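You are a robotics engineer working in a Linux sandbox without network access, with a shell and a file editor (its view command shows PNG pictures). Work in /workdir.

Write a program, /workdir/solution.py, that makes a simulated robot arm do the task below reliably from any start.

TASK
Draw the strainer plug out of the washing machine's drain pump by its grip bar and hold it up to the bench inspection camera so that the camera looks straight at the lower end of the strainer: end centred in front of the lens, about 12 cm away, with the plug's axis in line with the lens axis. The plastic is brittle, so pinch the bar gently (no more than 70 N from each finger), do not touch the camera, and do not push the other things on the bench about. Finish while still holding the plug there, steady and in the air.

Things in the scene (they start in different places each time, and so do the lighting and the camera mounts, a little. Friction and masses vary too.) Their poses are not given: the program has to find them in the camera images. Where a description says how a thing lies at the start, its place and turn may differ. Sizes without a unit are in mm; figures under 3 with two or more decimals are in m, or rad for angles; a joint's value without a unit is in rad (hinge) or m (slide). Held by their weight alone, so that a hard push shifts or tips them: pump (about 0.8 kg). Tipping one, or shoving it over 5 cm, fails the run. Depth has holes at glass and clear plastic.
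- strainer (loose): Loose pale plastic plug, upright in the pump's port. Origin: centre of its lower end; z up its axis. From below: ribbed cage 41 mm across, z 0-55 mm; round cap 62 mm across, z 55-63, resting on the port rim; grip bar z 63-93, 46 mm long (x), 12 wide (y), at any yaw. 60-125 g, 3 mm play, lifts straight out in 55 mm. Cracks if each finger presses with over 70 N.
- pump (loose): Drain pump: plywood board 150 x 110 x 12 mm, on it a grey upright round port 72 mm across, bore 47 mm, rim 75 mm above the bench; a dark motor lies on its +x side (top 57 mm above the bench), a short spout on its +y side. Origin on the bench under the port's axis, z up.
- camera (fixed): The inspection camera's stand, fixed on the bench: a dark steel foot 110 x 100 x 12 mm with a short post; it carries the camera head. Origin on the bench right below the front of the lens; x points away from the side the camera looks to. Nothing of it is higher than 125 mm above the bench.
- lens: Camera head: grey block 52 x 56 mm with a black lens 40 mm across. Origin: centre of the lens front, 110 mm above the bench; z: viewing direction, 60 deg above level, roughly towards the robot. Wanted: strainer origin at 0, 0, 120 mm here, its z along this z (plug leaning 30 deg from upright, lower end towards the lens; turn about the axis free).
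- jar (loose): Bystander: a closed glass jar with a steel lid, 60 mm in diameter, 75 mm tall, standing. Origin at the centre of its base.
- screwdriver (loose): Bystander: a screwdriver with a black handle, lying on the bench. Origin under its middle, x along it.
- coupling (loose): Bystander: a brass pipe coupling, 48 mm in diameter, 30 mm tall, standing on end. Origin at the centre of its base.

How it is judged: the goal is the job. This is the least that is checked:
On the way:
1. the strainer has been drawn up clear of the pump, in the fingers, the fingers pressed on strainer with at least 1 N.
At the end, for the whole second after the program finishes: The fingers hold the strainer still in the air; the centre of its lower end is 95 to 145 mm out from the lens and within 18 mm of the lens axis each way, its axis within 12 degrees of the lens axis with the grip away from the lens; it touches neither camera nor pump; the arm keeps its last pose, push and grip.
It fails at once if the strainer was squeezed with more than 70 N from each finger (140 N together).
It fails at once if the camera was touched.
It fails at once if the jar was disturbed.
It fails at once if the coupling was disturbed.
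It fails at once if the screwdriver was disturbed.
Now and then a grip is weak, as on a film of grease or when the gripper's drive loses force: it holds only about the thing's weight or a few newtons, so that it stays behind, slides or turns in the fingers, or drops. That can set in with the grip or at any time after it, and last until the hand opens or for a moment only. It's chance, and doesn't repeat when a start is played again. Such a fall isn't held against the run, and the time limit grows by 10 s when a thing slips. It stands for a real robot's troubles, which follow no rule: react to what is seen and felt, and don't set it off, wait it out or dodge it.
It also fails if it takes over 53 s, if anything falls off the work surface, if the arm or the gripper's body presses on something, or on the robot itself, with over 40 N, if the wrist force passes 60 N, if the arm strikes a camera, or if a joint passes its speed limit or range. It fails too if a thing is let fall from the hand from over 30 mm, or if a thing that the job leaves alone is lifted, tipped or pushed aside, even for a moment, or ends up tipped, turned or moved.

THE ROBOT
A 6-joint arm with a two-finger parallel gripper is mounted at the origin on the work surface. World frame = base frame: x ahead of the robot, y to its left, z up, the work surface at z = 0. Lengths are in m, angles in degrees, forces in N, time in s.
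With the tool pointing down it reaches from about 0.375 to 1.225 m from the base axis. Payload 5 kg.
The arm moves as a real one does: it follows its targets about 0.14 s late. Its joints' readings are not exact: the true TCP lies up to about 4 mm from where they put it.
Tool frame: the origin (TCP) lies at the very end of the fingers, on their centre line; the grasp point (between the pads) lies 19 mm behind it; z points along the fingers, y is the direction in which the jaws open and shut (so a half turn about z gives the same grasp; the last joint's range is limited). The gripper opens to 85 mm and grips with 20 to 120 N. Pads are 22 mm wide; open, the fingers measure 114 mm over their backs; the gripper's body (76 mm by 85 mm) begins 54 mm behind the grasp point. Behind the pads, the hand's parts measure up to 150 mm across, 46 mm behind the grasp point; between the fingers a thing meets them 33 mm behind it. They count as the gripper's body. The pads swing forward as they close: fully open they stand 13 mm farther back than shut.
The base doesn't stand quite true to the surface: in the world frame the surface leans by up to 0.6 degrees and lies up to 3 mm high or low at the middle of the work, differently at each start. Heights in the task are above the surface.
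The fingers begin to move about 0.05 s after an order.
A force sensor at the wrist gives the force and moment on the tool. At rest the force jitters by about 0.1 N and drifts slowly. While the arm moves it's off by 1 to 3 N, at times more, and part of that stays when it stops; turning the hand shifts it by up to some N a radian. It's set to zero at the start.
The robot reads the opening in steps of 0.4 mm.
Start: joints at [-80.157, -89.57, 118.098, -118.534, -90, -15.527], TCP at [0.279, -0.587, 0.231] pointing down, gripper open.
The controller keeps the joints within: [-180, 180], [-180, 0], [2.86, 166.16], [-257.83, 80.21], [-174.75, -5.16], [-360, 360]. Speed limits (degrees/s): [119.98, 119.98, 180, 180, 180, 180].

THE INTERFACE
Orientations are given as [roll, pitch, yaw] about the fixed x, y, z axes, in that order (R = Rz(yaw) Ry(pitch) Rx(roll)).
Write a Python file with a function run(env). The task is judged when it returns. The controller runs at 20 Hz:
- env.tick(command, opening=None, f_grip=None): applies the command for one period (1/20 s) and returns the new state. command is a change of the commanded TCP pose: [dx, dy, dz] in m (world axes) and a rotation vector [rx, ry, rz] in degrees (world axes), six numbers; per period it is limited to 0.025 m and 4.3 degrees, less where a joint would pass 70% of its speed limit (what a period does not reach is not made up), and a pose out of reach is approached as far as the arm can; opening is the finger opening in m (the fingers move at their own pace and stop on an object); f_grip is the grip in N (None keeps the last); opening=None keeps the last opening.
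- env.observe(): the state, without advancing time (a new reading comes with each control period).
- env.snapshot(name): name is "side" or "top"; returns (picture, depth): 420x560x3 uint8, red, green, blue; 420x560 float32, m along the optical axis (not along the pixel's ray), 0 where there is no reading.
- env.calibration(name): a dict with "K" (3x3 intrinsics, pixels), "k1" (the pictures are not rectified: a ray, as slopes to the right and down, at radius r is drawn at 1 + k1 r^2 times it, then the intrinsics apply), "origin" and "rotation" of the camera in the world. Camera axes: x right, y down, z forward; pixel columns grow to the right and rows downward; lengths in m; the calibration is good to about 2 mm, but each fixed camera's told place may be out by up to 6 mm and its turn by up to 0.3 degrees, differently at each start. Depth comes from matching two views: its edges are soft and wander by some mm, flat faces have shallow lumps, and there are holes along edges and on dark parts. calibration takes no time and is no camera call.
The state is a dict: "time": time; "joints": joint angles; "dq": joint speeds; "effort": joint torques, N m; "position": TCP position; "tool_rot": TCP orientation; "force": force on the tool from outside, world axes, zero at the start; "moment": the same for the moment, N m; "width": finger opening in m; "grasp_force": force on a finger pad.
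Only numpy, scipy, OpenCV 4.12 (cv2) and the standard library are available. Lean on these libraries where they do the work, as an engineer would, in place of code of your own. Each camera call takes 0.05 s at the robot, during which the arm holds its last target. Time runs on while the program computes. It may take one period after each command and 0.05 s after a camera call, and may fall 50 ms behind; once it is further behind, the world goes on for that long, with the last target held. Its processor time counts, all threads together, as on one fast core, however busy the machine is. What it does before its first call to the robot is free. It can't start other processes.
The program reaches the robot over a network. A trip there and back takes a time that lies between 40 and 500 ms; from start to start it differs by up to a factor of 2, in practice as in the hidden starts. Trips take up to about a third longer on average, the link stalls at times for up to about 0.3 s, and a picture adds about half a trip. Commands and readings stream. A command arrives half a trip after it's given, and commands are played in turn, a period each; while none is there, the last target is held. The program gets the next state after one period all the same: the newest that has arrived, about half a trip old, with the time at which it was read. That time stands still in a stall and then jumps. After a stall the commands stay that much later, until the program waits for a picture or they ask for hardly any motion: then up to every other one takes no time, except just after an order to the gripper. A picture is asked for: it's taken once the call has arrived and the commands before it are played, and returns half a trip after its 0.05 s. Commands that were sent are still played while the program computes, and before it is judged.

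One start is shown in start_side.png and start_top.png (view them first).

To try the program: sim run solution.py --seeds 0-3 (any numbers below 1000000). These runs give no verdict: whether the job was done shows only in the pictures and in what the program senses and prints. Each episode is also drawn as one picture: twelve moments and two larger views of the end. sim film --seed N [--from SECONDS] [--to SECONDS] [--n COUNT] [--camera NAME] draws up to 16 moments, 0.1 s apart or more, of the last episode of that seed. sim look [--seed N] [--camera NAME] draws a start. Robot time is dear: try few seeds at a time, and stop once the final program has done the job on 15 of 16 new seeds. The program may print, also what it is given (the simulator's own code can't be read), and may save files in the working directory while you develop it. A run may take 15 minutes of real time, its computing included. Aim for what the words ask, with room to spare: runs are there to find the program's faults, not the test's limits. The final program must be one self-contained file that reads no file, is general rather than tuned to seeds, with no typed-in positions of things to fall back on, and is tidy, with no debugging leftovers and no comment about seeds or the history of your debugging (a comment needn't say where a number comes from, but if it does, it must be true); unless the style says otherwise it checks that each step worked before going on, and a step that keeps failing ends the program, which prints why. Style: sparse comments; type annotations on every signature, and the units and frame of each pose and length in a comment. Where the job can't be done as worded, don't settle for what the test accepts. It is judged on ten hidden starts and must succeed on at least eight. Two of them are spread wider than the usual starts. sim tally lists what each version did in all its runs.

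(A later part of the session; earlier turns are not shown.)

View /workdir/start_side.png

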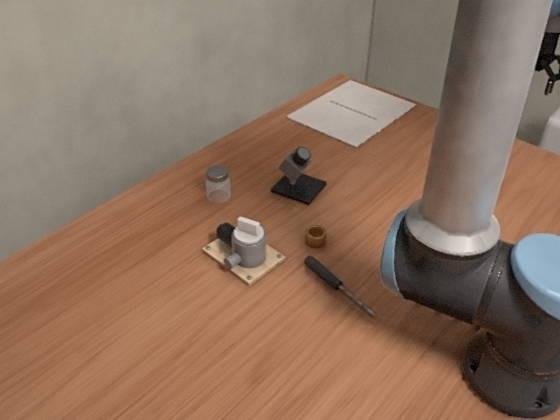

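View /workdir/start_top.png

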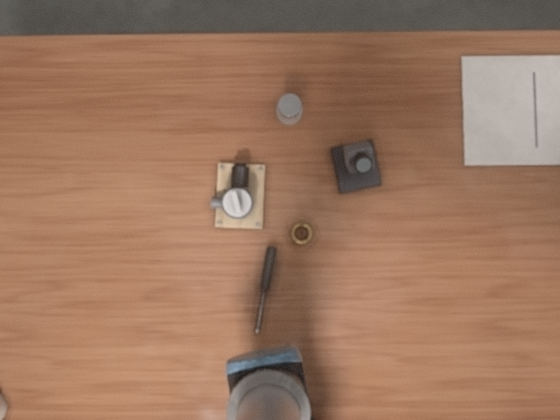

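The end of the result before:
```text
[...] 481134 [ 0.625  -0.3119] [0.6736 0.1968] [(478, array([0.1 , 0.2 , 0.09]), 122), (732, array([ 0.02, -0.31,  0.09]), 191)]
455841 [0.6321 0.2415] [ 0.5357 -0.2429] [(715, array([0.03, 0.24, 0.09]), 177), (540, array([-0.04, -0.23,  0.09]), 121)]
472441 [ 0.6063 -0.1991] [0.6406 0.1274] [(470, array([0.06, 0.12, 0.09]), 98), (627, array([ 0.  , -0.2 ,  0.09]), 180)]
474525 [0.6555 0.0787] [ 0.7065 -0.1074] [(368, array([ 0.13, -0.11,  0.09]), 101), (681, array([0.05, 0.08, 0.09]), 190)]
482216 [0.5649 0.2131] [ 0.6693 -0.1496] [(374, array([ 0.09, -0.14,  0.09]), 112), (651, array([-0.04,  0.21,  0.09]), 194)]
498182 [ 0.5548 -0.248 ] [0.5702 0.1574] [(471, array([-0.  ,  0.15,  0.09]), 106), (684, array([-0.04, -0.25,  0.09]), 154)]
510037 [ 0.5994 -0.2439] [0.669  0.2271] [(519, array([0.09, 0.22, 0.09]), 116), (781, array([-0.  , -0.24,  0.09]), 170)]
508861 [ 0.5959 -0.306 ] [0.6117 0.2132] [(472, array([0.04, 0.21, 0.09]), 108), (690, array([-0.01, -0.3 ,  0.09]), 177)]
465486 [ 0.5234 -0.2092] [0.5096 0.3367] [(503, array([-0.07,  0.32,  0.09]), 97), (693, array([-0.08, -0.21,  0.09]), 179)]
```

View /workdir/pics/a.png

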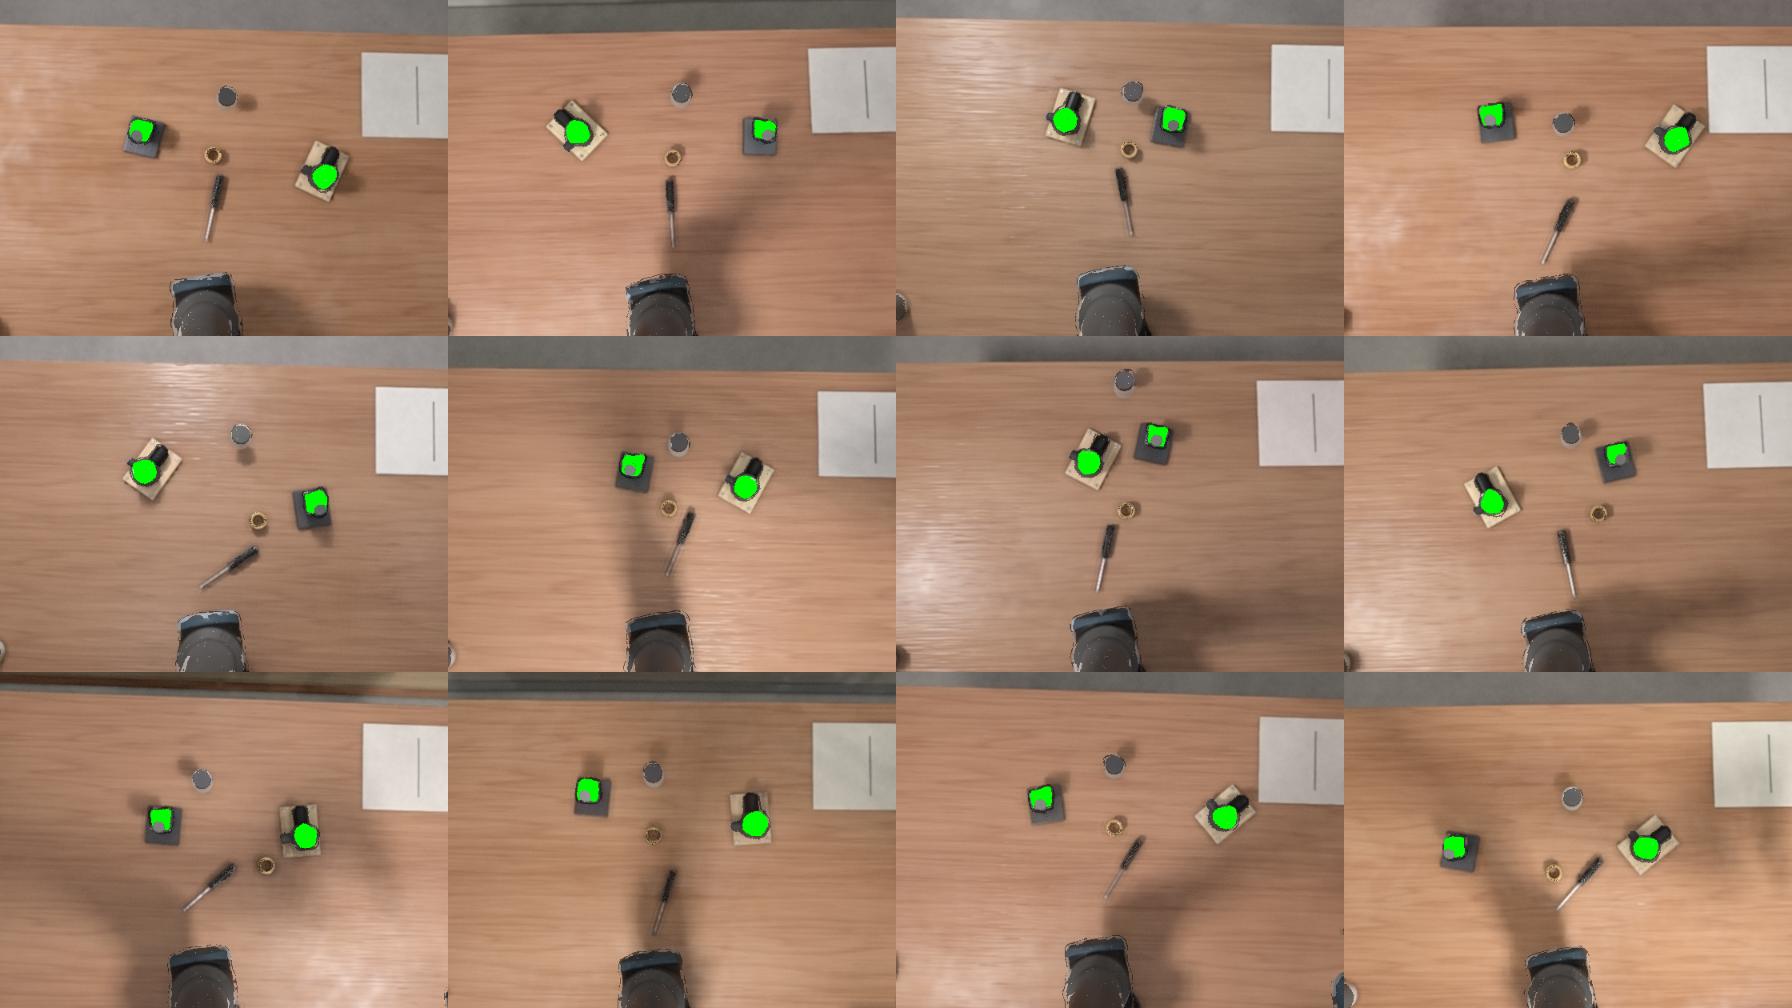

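```bash
cd /workdir; sed -n '215,440p' solution.py
```

```bash
cd /workdir; sed -n '440,900p' solution.py; awk 'length>125{print NR": "length}' solution.py
```

```text

    def score(poses: Array) -> Array:
        pixels = project(apply(poses, points))
        a, b = (cv2.remap(g, pixels, None, cv2.INTER_CUBIC) for g in (gx, gy))
        return np.sqrt(np.linalg.norm(a * along[:, 1:] - b * along[:, :1], axis=2) + 1).mean(1)
    return score


def surface_score(points: Array, model: Model) -> Score:
    """Scores poses (world) by the share of the points (m, world) that lie on the model."""
    points = points[::len(points) // 300 + 1]
    return lambda poses: (1 / (1 + (distance(model, apply(inv(poses), points)) / 0.005) ** 2)).mean(1)


def search(scores: Sequence[Score], T: Array, limits: Sequence[float], frame: Array = np.eye(4), rounds: int = 25) -> Array:
    """The best-scoring pose near T (world).

    limits: the largest shifts (m) along and turns (rad) about the axes of frame, a pose in T's frame.
    """
    axes = np.diag(limits)[np.array(limits) > 0]

    def poses(x: Array) -> Array:
        steps = x.T @ axes
        D = np.tile(np.eye(4), (len(steps), 1, 1))
        D[:, :3, :3] = Rotation.from_rotvec(steps[:, 3:]).as_matrix()
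        D[:, :3, 3] = steps[:, :3]
        return T @ frame @ D @ inv(frame)

    best = differential_evolution(lambda x: -sum(score(poses(x)) for score in scores), [(-1, 1)] * len(axes),
                                  x0=np.zeros(len(axes)), popsize=12, maxiter=rounds, tol=0, polish=False,
                                  vectorized=True, updating="deferred", seed=0)
    return poses(best.x[:, None])[0]


def fit_flat(views: Sequence[View], T: Array, model: Model, screens: Model, reach: float, swing: float) -> Array:
    # slides T (world) by up to reach (m) in its xy plane and turns it by up to swing (rad) onto the colour edges
    for limits, rounds in (((reach, reach, 0, 0, 0, swing), 25), ((0.003, 0.003, 0, 0, 0, 0.08), 12)):
        T = search([edge_score(view, T, model, screens) for view in views], T, limits, rounds=rounds)
    return T


# ---------------------------------------------------------------- the scene

WORK_MIDDLE = np.array([0.6, 0.0, 0.0])  # m, world


def within_reach(points: Array) -> Array:
    # points in m, world
    radius = np.hypot(points[..., 0], points[..., 1])
    return (points[..., 0] > 0.2) & (radius > 0.3) & (radius < 1.15)


def find_bench(view: View) -> Array:
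    # pose (world) of the bench's surface at the middle of the work, z along its normal
    points = view.points()[::4, ::4]
    points = points[within_reach(points) & (np.abs(points[..., 2]) < 0.025)] - WORK_MIDDLE
    if len(points) < 500:
        raise Failure(f"the {view.camera.name} camera does not see the bench")
    A = np.column_stack([points[:, :2], np.ones(len(points))])
    sx, sy, height = least_squares(lambda c: A @ c - points[:, 2], np.zeros(3), loss="cauchy", f_scale=0.003).x
    return pose(WORK_MIDDLE + height * Z, (sy, -sx, 0))


def tall_things(points: Array) -> list[Array]:
    # pixel masks of things as tall as the seated plug or the camera head; points in m, bench frame
    height = points[..., 2]
    arm = ndimage.binary_dilation(height > 0.16, iterations=5)
    labels, _ = ndimage.label((height > 0.068) & within_reach(points + WORK_MIDDLE) & ~arm)
    masks = [labels == k for k in np.flatnonzero(np.bincount(labels.ravel())[1:] > 120) + 1]
    return [mask for mask in masks if np.percentile(height[mask], 95) > 0.088]


def take_best(points: Array, masks: list[Array], bias: Callable[[Array], float], model: Model, lift: float, name: str) -> Array:
    """Removes from masks the one whose points (m, bench frame) best fit the model, upright and lift (m) above the bench.

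    Returns the model's pose there, bench frame. bias is added to each mask's score.
    """
    found = []
    for index, mask in enumerate(masks):
        score = surface_score(points[mask], model)
        T = search([score], pose((*points[mask][:, :2].mean(0), lift)), (0.035, 0.035, 0, 0, 0, np.pi / 2))
        if (quality := score(T[None])[0]) > 0.6:
            found.append((quality + bias(mask), index, T))
    if not found:
        raise Failure(f"the {name} was not found")
    _, index, T = max(found)
    del masks[index]
    return T


@dataclass
class Scene:
    cameras: list[Camera]  # top and side
    bench: Array  # pose, world
    stand: Array  # pose, world
    seat: Array  # pose of the plug as it sat in the pump, world
    first: list[View]  # top and side, before anything was moved
    latest: View  # the newest top view with the arm out of the way

    def height(self, points: Array) -> Array:
        # m above the bench of points in m, world
        return (points - self.bench[:3, 3]) @ self.bench[:3, 2]

    def look(self) -> list[View]:
        return [camera.look() for camera in self.cameras]

    def obstacles(self, plug: Array) -> Array:
        # points (m, world) filling everything on the bench but the plug at the given pose (world)
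        points = self.latest.points()
        height = cv2.medianBlur(np.nan_to_num(self.height(points)).astype(np.float32), 3)
        raised = (height > 0.009) & (height < 0.14) & within_reach(points)
        raised[::2, ::2] = raised[1::2, 1::2] = False
        margin = np.where(self.latest.smooth()[raised], 0.012, 0.024)
        tops = points[raised][distance(PLUG, apply(inv(plug), points[raised])) > margin]
        columns = np.vstack([tops - drop * Z for drop in np.arange(0, 0.12, 0.015)])
        stand = [apply(self.stand, solid.edges(X + Y)[0]) for solid in STAND]
        return np.vstack([columns[self.height(columns) > 0], *stand])


def survey(top: Camera, side: Camera) -> Scene:
    """Finds the plug and the stand in each picture, and corrects both mounts to agree on their mean."""
    views = [top.look(), side.look()]
    benches = [find_bench(view) for view in views]
    shift, lean = difference(*benches)
    bench = moved(benches[0], shift / 2, lean / 2)
    bench[2, 3] /= 2  # the base stands truer to the bench than the cameras' places are known
    for view, seen in zip(views, benches):
        view.camera.mount = bench @ inv(seen) @ view.camera.mount

    points = apply(inv(bench), views[0].points())
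    masks, paleness = tall_things(points), views[0].picture.mean(2) / 800
    seat = bench @ take_best(points, masks, lambda mask: paleness[mask].mean(), [CAP, BAR, PORT], SEAT_HEIGHT, "plug")
    stand = bench @ take_best(points, masks, lambda mask: -paleness[mask].mean(), STAND, 0.0, "inspection camera")
    things = [(fit_flat(views[:1], T, model, screens, 0.008, 0.35), model, screens)
              for T, model, screens in ((seat, [CAP, BAR], [PORT]), (stand, STAND, []))]

    gaps = [fit_flat(views[1:], T, model, screens, 0.02, 0.1)[:3, 3] - T[:3, 3]
            for T, model, screens in things if in_sight(views[1], T, model) > 0.7]
    gap = np.mean(gaps, axis=0) if gaps else np.zeros(3)
    top.mount, side.mount = moved(top.mount, 0.4 * gap), moved(side.mount, -0.6 * gap)
    seat, stand = (fit_flat(views, moved(T, 0.4 * gap), model, screens, 0.003, 0.1) for T, model, screens in things)
    return Scene([top, side], bench, stand, seat, views, views[0])


def lowest(scene: Scene, T: Array, model: Model) -> float:
    # m above the bench of the lowest point of the model at pose T (world)
    return min(scene.height(apply(T, solid.edges(X + Y)[0])).min() for solid in model)


def pale(scene: Scene, view: View) -> Array:
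    # pixels of about the plug's colour in the first top picture, lit or shaded
    u, v = scene.cameras[0].project(apply(scene.seat, BAR_CENTRE))
    colour = np.median(cv2.getRectSubPix(scene.first[0].picture, (9, 9), (float(u), float(v))), axis=(0, 1))
    share = view.picture / colour
    return (share.min(2) > 0.38) & (share.min(2) > 0.75 * share.max(2))


def refine(views: Sequence[View], surface: Score, T: Array, limits: Sequence[float], frame: Array,
           screens: Model = ()) -> tuple[Array, float]:
    # the plug's pose near T (world) that fits both the colour edges and the depth, and its score; see search
    def scores(near: Array) -> list[Score]:
        return [edge_score(view, near, PLUG, screens) for view in views] + [lambda poses: 4 * surface(poses)]

    T = search(scores(T), T, limits, frame, 20)
    return T, sum(score(T[None])[0] for score in scores(T))


def find_loose_plug(scene: Scene, views: Sequence[View]) -> Array:
    """The pose (world) of the plug wherever it has come to rest, from views with the arm out of the way."""
    clouds = []
    for view, first in zip(views, scene.first):
        points = view.points()
        height = scene.height(points)
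        at_seat = (distance(PLUG, apply(inv(scene.seat), points)) < 0.025) & (height > 0.078)
        new = (first.depth - view.depth > 0.012) | (first.depth == 0)
        clouds.append(points[(new | at_seat) & pale(scene, view) & (height > 0.01) & (height < 0.2) & within_reach(points)])
    if len(clouds[0]) < 100:
        raise Failure("the plug is nowhere to be seen")
    sample = clouds[0][::5]
    middle = sample[cKDTree(clouds[0]).query_ball_point(sample, 0.04, return_length=True).argmax()]
    points = np.vstack([cloud[np.linalg.norm(cloud - middle, axis=1) < 0.075] for cloud in clouds])
    middle = points.mean(0)
    surface = surface_score(points, PLUG)

    if np.linalg.norm((middle - scene.seat[:3, 3])[:2]) < 0.025:
        T = search([surface], scene.seat, (0.015, 0.015, 0, 0, 0, np.pi / 2))
        if surface(T[None])[0] > 0.75:
            return fit_flat(views, T, [CAP, BAR], [PORT], 0.006, 0.35)

    tilts = [(0, 0)] + [(np.radians(80), heading) for heading in np.arange(6) * np.pi / 3]
    guesses = [pose(middle - 0.015 * Z, heading * Z) @ pose(rotvec=tilt * Y) @ pose(-0.05 * Z) for tilt, heading in tilts]
    guesses = [search([surface], T, (0.025, 0.025, 0.025, 0.6, 0.6, np.pi / 2), CAP.frame, 15) for T in guesses]
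    T = max(guesses, key=lambda T: surface(T[None])[0])
    T = search([surface], T, (0.008, 0.008, 0.008, 0.25, 0.25, np.pi / 2), CAP.frame)
    fits = [refine(views, surface, T @ pose(rotvec=roll * Z), (0.005, 0.005, 0.005, 0.15, 0.15, 0.45), CAP.frame)
            for roll in np.arange(4) * np.pi / 4]
    T = max(fits, key=lambda fit: fit[1])[0]
    T = refine(views, surface, T, (0.002, 0.002, 0.002, 0.06, 0.06, 0.15), CAP.frame)[0]
    if surface(T[None])[0] < 0.55:
        raise Failure("the loose plug's pose could not be made out")
    return T


def find_held_plug(scene: Scene, views: Sequence[View], tool: Array, hand: Array, width: float) -> Array | None:
    """The pose (world) of the plug in the fingers, or None if too little of it is in sight.

    tool: TCP pose, world; hand: the expected TCP pose in the plug's frame; width: finger opening, m.
    """
    expected, gripper = tool @ inv(hand), hand_model(width)
    views = [view for view in views if in_sight(view, expected, [CAGE, CAP]) > 0.6]
    points = np.vstack([np.empty((0, 3))] + [view.points()[pale(scene, view) & view.smooth()] for view in views])
    near = np.linalg.norm(points - apply(expected, BAR_CENTRE), axis=1) < 0.11
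    points = points[near & (scene.height(points) > 0.13) & (distance(gripper[2:], apply(inv(tool), points)) > 0)]
    if len(points) < 100:
        return None
    surface = surface_score(points, PLUG)

    def fit(T: Array, *stages: tuple[float, float]) -> tuple[Array, float]:
        # each stage shifts T (world) by up to reach (m) and turns it about the jaws' axis by up to swing (rad)
        for reach, swing in stages:
            screens = [Box(box.size, inv(T) @ tool @ box.frame) for box in gripper]
            frame = moved(inv(T) @ tool, CAP.frame[:3, 3] - apply(inv(T), tool[:3, 3]))
            T, score = refine(views, surface, T, (reach, reach, reach, 0, swing, 0), frame, screens)
        return T, score

    # Between flat pads the plug can only slide along them and turn about the jaws' axis.
```

```text
    # Between flat pads the plug can only slide along them and turn about the jaws' axis.
    slid = search([surface], expected, (0.025, 0.008, 0.025, 0, 1.2, 0), hand @ pose(-0.01 * Z), 45)
    unturned, unturned_score = fit(expected, (0.008, 0), (0.002, 0))
    T, score = max((fit(T, (0.008, 0.25), (0.002, 0.06)) for T in (slid, unturned)), key=lambda result: result[1])
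    T = T if score > unturned_score + 0.12 * len(views) else unturned
    if surface(T[None])[0] < 0.5:
        raise Retry("the plug's pose in the fingers cannot be made out")
    return T


def hand_model(width: float) -> list[Box]:
    # fingers, links and body in the tool's frame at a finger opening in m
    middle = -0.020 - 0.013 * (width / 0.085) ** 3  # the pads swing back as they open
    return [Box((0.022, 0.014, 0.040), pose((0, side * (width / 2 + 0.007), middle))) for side in (-1, 1)] + [
        Box((0.030, width + 0.060, 0.016), pose((0, 0, -0.048))),
        Box((0.040, width / 4 + 0.130, 0.050), pose((0, 0, -0.081))),
        Box((0.080, 0.088, 0.130), pose((0, 0, -0.138)))]


# ---------------------------------------------------------------- the arm

PERIOD = 0.05
GRIP, LIGHT_GRIP = 40.0, 20.0  # N from each finger
FORCE_LIMIT = 15.0  # N of change at the wrist that stops a move
# Denavit-Hartenberg rows: d (m), a (m), alpha (rad)
LINKS = [pose((a, 0, d), alpha * X) for d, a, alpha in (
    (0.1807, 0, np.pi / 2), (0, -0.6127, 0), (0, -0.57155, 0),
    (0.17415, 0, np.pi / 2), (0.11985, 0, -np.pi / 2), (0.11655, 0, 0))]
TOOL = pose(0.1726 * Z, -np.pi / 2 * Z)  # TCP in the flange's frame, m
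# Well inside the controller's ranges, and away from the singular poses.
JOINT_RANGE = np.radians([[-170, 170], [-170, -10], [20, 156], [-245, 70], [-150, -30], [-345, 345]])


def link_frames(joints: Array) -> Array:
    # poses (world) of the base, the six links and the TCP
    frames = [np.diag([-1.0, -1.0, 1.0, 1.0])]
    for q, link in zip(joints, LINKS):
        frames.append(frames[-1] @ pose(rotvec=q * Z) @ link)
    return np.array(frames + [frames[-1] @ TOOL])


def between(a: Array, b: Array, share: float) -> Array:
    # the TCP pose (world) a share of the way from a to b, swinging round the base rather than cutting close to it
    ends = np.array([(np.hypot(*T[:2, 3]), np.arctan2(T[1, 3], T[0, 3]), T[2, 3]) for T in (a, b)])
    radius, bearing, z = ends[0] + share * (ends[1] - ends[0])
    return moved(a, (radius * np.cos(bearing), radius * np.sin(bearing), z) - a[:3, 3], share * difference(a, b)[1])


def feasible(joints: Array, path: Sequence[Array]) -> bool:
    # whether moves through the TCP poses (world) keep the joints in range and the wrist above the things
    for goal in path:
        start = link_frames(joints)[-1]
        for share in (*np.linspace(0.1, 1, 10), 1, 1):
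            frames = link_frames(joints)
            axes = frames[:6, :3, 2]
            jacobian = np.hstack([np.cross(axes, frames[-1, :3, 3] - frames[:6, :3, 3]), axes]).T
            error = np.concatenate(difference(frames[-1], between(start, goal, share)))
            joints = joints + np.linalg.solve(jacobian, error)
            if (joints < JOINT_RANGE[:, 0]).any() or (joints > JOINT_RANGE[:, 1]).any() or frames[3:6, 2, 3].min() < 0.2:
                return False
    return True


class Arm:
    def __init__(self, env: Any) -> None:
        self.env = env
        self.state = env.observe()
        self.home = self.target = self.pose()  # first and commanded TCP poses, world

    def pose(self) -> Array:
        # measured TCP pose, world
        return pose_from_euler(self.state["position"], self.state["tool_rot"])

    def can_follow(self, *path: Array) -> bool:
        # path: TCP poses, world
        return feasible(np.radians(self.state["joints"]), path)

    def holding(self) -> bool:
        return self.state["width"] > 0.006

    def firm(self) -> bool:
        return self.holding() and self.state["grasp_force"] > GRIP / 2

    def step(self, T: Array, opening: float | None = None, grip: float = GRIP) -> None:
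        # T: TCP pose, world; opening in m; grip in N, sent along with an opening
        shift, turn = difference(self.target, T)
        self.state = self.env.tick(np.r_[shift, np.degrees(turn)], opening, None if opening is None else grip)
        self.target = T

    def move(self, T: Array, speed: float, go_on: Callable[[], bool] = lambda: True) -> bool:
        """Moves to T (world) at up to speed (m/s); brakes and returns False once go_on says no."""
        start, force = self.target, self.state["force"]
        length = 10 * np.linalg.norm(difference(between(start, T, 0.45), between(start, T, 0.55))[0])
        turn = np.linalg.norm(difference(start, T)[1])
        seconds = max(length / speed, turn / 1.1, np.sqrt(length / 0.6), 0.2) * np.pi / 2
        phase, pace, braking = 0.0, 1.0, False
        while phase < 1 and pace > 0:
            if np.linalg.norm(self.state["force"] - force) > FORCE_LIMIT:
                self.back_off(start)
                raise Retry("the hand met something")
            braking = braking or not go_on()
            pace -= 0.125 * braking
            phase = min(phase + pace * PERIOD / seconds, 1.0)
            self.step(between(start, T, (1 - np.cos(np.pi * phase)) / 2))
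        return not braking

    def back_off(self, towards: Array) -> None:
        # retraces up to 30 mm of a move that began at the given TCP pose (world)
        shift, turn = difference(self.target, towards)
        share = min(0.03 / max(np.linalg.norm(shift), 1e-4), 1.0) / 6
        for _ in range(6):
            self.step(moved(self.target, share * shift, share * turn))

    def settle(self) -> None:
        for _ in range(50):
            self.step(self.target)
            shift, turn = difference(self.pose(), self.target)
            if np.linalg.norm(shift) < 0.0015 and np.linalg.norm(turn) < 0.01 and np.abs(self.state["dq"]).max() < 0.6:
                return
        self.target = self.pose()
        if np.linalg.norm(shift) > 0.005 or np.linalg.norm(turn) > 0.03:
            raise Retry("the arm did not reach its target")

    def open(self, width: float) -> None:
        # width in m
        for _ in range(60):
            self.step(self.target, width)
            if self.state["width"] > width - 0.004:
                return
        raise Failure("the fingers do not open")

    def close(self, thickness: float) -> None:
        """Closes slowly on a thing of the given thickness (m) and waits for the fingers to stop."""
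        for opening in np.arange(self.state["width"], thickness - 0.008, -0.0015):
            self.step(self.target, opening)
        self.step(self.target, 0.0)
        readings = []
        while len(readings) < 50:
            self.step(self.target)
            readings.append((self.state["time"], self.state["width"], self.state["grasp_force"]))
            times, widths, forces = np.transpose(readings[-5:])
            if not self.holding() or (np.ptp(times) > 0.14 and np.ptp(widths) < 0.0003 and forces.min() > 0.5):
                return


# ---------------------------------------------------------------- the job

SHOW_DISTANCE = 0.120  # m from the lens to the plug's lower end
TRAVEL_HEIGHT = 0.23  # m, the empty hand's TCP, world
CARRY_HEIGHT = 0.17  # m, the carried plug's lowest point above the bench
TRIES = 5
LATE = 47.0  # s, after which looks that only confirm are left out


@dataclass
class Grasp:
    planned: Array  # TCP pose in the plug's frame once the fingers have shut
    hand: Array  # the same as last seen
    tool: Array  # TCP pose to shut them at, world
    thickness: float  # m between the pads
    opening: float  # m while approaching
    by_bar: bool
    cost: float

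    def approach(self) -> list[Array]:
        # TCP poses, world
        near = self.tool @ pose(-0.04 * Z)
        return [moved(near, max(TRAVEL_HEIGHT - near[2, 3], 0.02) * Z), near, self.tool]


def clearance(scene: Scene, obstacles: Array, grasp: Grasp) -> float:
    # m left between the hand and the bench or the obstacles (m, world) on the way in
    obstacles = obstacles[np.linalg.norm(obstacles - grasp.tool[:3, 3], axis=1) < 0.25]
    gaps = []
    for width, back in ((grasp.thickness, 0.0), (grasp.opening, 0.0), (grasp.opening, 0.04)):
        tool, model = grasp.tool @ pose(-back * Z), hand_model(width)
        gaps += [distance(model, apply(inv(tool), obstacles)).min(initial=1.0), lowest(scene, tool, model)]
    return min(gaps)


def grasp_options(plug: Array) -> list[Grasp]:
    # plug: its pose, world
    options = []

    def add(hand: Array, roll: float, thickness: float, opening: float, by_bar: bool, cost: float) -> None:
        # hand: TCP pose in the plug's frame; shutting rolls the plug by roll (rad); thickness and opening in m
        tool = plug @ pose(rotvec=roll * Z) @ hand
        tilt = angle(tool[:3, 2], -Z)
        if tilt < np.radians(50):
            options.append(Grasp(hand, hand, tool, thickness, opening, by_bar, cost + tilt ** 2))

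    lying = angle(plug[:3, 2], Z) > 0.8
    for slant, past in product(np.radians(range(-90, 91, 15)), (0.011, 0.006, 0.0)):  # past: m beyond the plug's axis
        hand = pose((past * np.sin(slant), 0, 0.071 + 0.011 * abs(np.sin(slant))), (np.pi - slant) * Y)
        cost = 0.4 * slant ** 2 + 15 * (0.011 - past)
        # Across the bar's faces, which rolls a lying plug into line, or across its ends, which friction holds askew.
        for roll in (0.0, -0.2, 0.2, -0.4, 0.4) if lying else (0.0,):
            add(hand, roll, 0.012, 0.045, True, cost + 0.4 * abs(roll))
            if past > 0:
                add(pose(rotvec=(np.pi / 2 + roll) * Z) @ hand, 0.0, 0.046, 0.068, True, cost + 0.4 * abs(roll) + 0.15)
    downward = np.arctan2(-plug[2, 1], -plug[2, 0])
    for roll, along in product((0.0, -0.2, 0.2), (0.030, 0.015)):
        add(pose(rotvec=(downward + roll) * Z) @ pose((0.008, 0, along), np.pi / 2 * Y), 0.0, 0.041, 0.062, False, -along)
    return sorted(options, key=lambda grasp: grasp.cost)


def plan_grasp(arm: Arm, scene: Scene, plug: Array) -> Grasp:
    """The most upright grasp of the bar with room for the hand, or else one of the cage; plug is its pose, world."""
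    options, obstacles = grasp_options(plug), scene.obstacles(plug)
    room = cache(lambda index: clearance(scene, obstacles, options[index]))
    half_turn = pose(rotvec=np.pi * Z)
    for by_bar, needed in ((True, 0.012), (True, 0.007), (False, 0.007), (True, 0.003), (False, 0.003)):
        for index, grasp in enumerate(options):
            if grasp.by_bar == by_bar and room(index) > needed:
                hand = grasp.hand @ half_turn
                twins = [grasp, replace(grasp, planned=hand, hand=hand, tool=grasp.tool @ half_turn)]
                for twin in sorted(twins, key=lambda twin: np.linalg.norm(difference(arm.target, twin.tool)[1])):
                    if arm.can_follow(*twin.approach()):
                        return twin
    raise Failure("the plug lies where it cannot be gripped safely")


def pick(arm: Arm, scene: Scene, grasp: Grasp) -> None:
    above, near, at = grasp.approach()
    arm.step(arm.target, grasp.opening)
    arm.move(above, 0.45)
    arm.move(near, 0.25)
    arm.move(at, 0.05)
    arm.settle()
    up = scene.bench[:3, 2]
    plug = at @ inv(grasp.hand)
    in_port = np.linalg.norm(plug[:3, 3] - scene.seat[:3, 3]) < 0.015
    for _ in range(3):
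        arm.close(grasp.thickness)
        if abs(arm.state["width"] - grasp.thickness) > 0.005:
            arm.open(grasp.opening)
            raise Retry("the fingers did not shut on the plug as planned")
        if arm.firm():
            break
        print("The grip is weak; gripping again.")
        arm.open(grasp.opening)
    else:
        raise Failure("the gripper keeps losing its force")
    if not arm.move(moved(at, (0.065 if in_port else 0.015) * up), 0.07, arm.firm) and not arm.firm():
        if not arm.holding():
            raise Retry("the plug stayed behind")
        if arm.target[2, 3] - at[2, 3] < 0.05:
            arm.move(moved(at, min(0.01, arm.target[2, 3] - at[2, 3]) * up), 0.05)
            arm.settle()
            arm.open(grasp.opening)
            raise Retry("the grip weakened, so the plug was put back")
    arm.move(moved(at, max(CARRY_HEIGHT - lowest(scene, plug, PLUG), 0.065) * up), 0.15, arm.holding)


def inspect(arm: Arm, scene: Scene, hand: Array) -> Array | None:
    """Measures the TCP's pose in the held plug's frame, starting from the last known one; None if it is not seen."""
    arm.settle()
    if arm.holding():
        tool = arm.pose()
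        plug = find_held_plug(scene, scene.look(), tool, hand, arm.state["width"])
        arm.settle()
        if arm.holding():
            return None if plug is None else inv(plug) @ tool
    raise Retry("the plug fell out of the fingers")


def slipped(before: Array, now: Array, slide: float, turn: float) -> bool:
    # whether the bar moved by over slide (m) or turn (rad) between two TCP poses in the plug's frame
    shift = apply(inv(now), BAR_CENTRE) - apply(inv(before), BAR_CENTRE)
    return np.linalg.norm(shift) > slide or angle(before[2, :3], now[2, :3]) > turn


def shallow(hand: Array) -> bool:
    # whether the bar has all but left the pads; hand: TCP pose in the plug's frame
    pads, jaws = apply(hand, -0.012 * Z), hand[:3, 1]
    return BAR.distance(pads - (pads @ jaws) * jaws) > 0.004


def plan_showing(arm: Arm, scene: Scene, hand: Array) -> Array:
    # the plug's pose (world) before the lens, turned about its axis to suit the arm; hand: TCP pose in the plug's frame
    def cost(plug: Array) -> float:
        tool = plug @ hand
        twist = abs(np.cross(plug[:3, 2], Z) @ tool[:3, 1])  # of the plug's weight, about the jaws' axis
        return 3 * angle(tool[:3, 2], -Z) ** 2 + twist + 0.15 * np.linalg.norm(difference(arm.target, tool)[1])

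    options = [scene.stand @ LENS @ pose(SHOW_DISTANCE * Z, turn * Z) for turn in np.radians(range(0, 360, 15))]
    for plug in sorted(options, key=cost):
        if arm.can_follow(plug @ hand):
            return plug
    raise Retry("the lens cannot be reached with this grip")


def show(arm: Arm, scene: Scene, grasp: Grasp) -> None:
    """Carries the plug to the lens and corrects its pose by sight until it is seen to be in place and still."""
    goal, at_lens, slips = None, False, 0
    for _ in range(8):
        late = arm.state["time"] > LATE
        seen = None if late and goal is None else inspect(arm, scene, grasp.hand)
        # From place to place the cameras and the arm disagree by some mm, so only looks at one place compare closely.
        steady = seen is None or not slipped(grasp.hand, seen, *((0.004, 0.09) if at_lens else (0.012, 0.2)))
        slips += not steady
        grasp.hand = grasp.hand if seen is None else seen
        if not arm.firm():
            raise Retry("the grip weakened")
        if not late and (slips > 1 or shallow(grasp.hand)):
            raise Retry("the plug is slipping in the fingers")
        if goal is None:
            goal = plan_showing(arm, scene, grasp.hand)
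        plug = arm.pose() @ inv(grasp.hand)
        off, lean = np.linalg.norm(plug[:3, 3] - goal[:3, 3]), angle(plug[:3, 2], goal[:3, 2])
        if steady and (at_lens or late) and off < (0.008 if late else 0.004) and lean < 0.07:
            print("The plug is before the lens, " + ("by feel only: the cameras do not see it." if seen is None else
                  f"seen {1000 * off:.1f} mm and {np.degrees(lean):.1f} degrees off."))
            return
        at_lens = off < 0.04
        arm.move(goal @ grasp.hand, 0.25, arm.firm)
    raise Retry("the plug could not be brought into place")


def set_down(arm: Arm, scene: Scene, grasp: Grasp, taken_from: Array) -> None:
    """Puts the held plug, upright if it can, on the nearest free spot; taken_from is its earlier pose, world."""
    up = scene.bench[:3, 2]
    rise = CARRY_HEIGHT - lowest(scene, arm.target @ inv(grasp.hand), PLUG)
    if rise > 0.03:
        arm.move(moved(arm.target, rise * up), 0.1)
    plug = arm.target @ inv(grasp.hand)
    spots = scene.latest.points()[::6, ::6].reshape(-1, 3)
    spots = spots[within_reach(spots) & (np.abs(scene.height(spots)) < 0.008)]
    spots = spots[(np.linalg.norm(spots - WORK_MIDDLE, axis=1) < 0.35) & (np.abs(spots[:, 0] - WORK_MIDDLE[0]) < 0.15)]
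    room = cKDTree(scene.obstacles(taken_from)[:, :2]).query(spots[:, :2])[0]
    spot = spots[np.argmin(np.linalg.norm((spots - plug[:3, 3])[:, :2], axis=1) + 10 * np.maximum(0.1 - room, 0))]
    righting = Rotation.align_vectors([up], [plug[:3, 2]])[0].as_rotvec()
    for turn in [righting] * grasp.by_bar + [np.zeros(3)]:
        rest = moved(plug, spot - plug[:3, 3], turn) @ grasp.hand
        low = min(lowest(scene, rest @ inv(hand), PLUG) for hand in (grasp.hand, grasp.planned))
        rest = moved(rest, (0.007 - low) * up)
        above, near = moved(rest, (CARRY_HEIGHT - 0.007) * up), moved(rest, 0.012 * up)
        if lowest(scene, rest, hand_model(grasp.opening)) > 0.01 and arm.can_follow(above, rest):
            if arm.move(above, 0.2, arm.holding) and arm.move(near, 0.15, arm.holding):
                arm.step(near, 0.0, LIGHT_GRIP)  # should the plug land early, it slides in the fingers
                arm.move(rest, 0.015)
                arm.settle()
            arm.open(grasp.opening)
            return
    raise Failure("there is nowhere to set the plug down for a new grip")


def find_again(arm: Arm, scene: Scene) -> Array:
    """Takes the empty hand out of the pictures and returns the plug's pose (world) once it lies still."""
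    if arm.target[2, 3] < TRAVEL_HEIGHT - 0.04:
        arm.move(arm.target @ pose(-0.04 * Z), 0.1)
        arm.move(moved(arm.target, (TRAVEL_HEIGHT - arm.target[2, 3]) * Z), 0.3)
    arm.move(arm.home, 0.45)
    arm.settle()
    for _ in range(12):
        views = scene.look()
        scene.latest = scene.cameras[0].look()
        change = cv2.blur(np.abs(scene.latest.picture - views[0].picture).max(2), (5, 5))
        if (change[within_reach(scene.latest.points())] > 25).sum() < 15:
            return find_loose_plug(scene, views)
    raise Failure("the plug does not come to rest")


def do_job(env: Any) -> None:
    scene = survey(Camera(env, "top"), Camera(env, "side"))
    arm, plug = Arm(env), scene.seat
    for _ in range(TRIES):
        grasp = plan_grasp(arm, scene, plug)
        try:
            pick(arm, scene, grasp)
            if grasp.by_bar:
                return show(arm, scene, grasp)
            print("There is no room at the bar; moving the plug to a free spot first.")
        except Retry as trouble:
            print(f"At {arm.state['time']:.1f} s: {trouble}.")
        if arm.holding() and arm.state["width"] < grasp.thickness + 0.006:
            set_down(arm, scene, grasp, plug)
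        plug = find_again(arm, scene)
    raise Failure(f"{TRIES} tries went wrong")


def run(env: Any) -> None:
    try:
        do_job(env)
    except (Failure, Retry) as trouble:
        print(f"Stopped: {trouble}.")
287: 128
```

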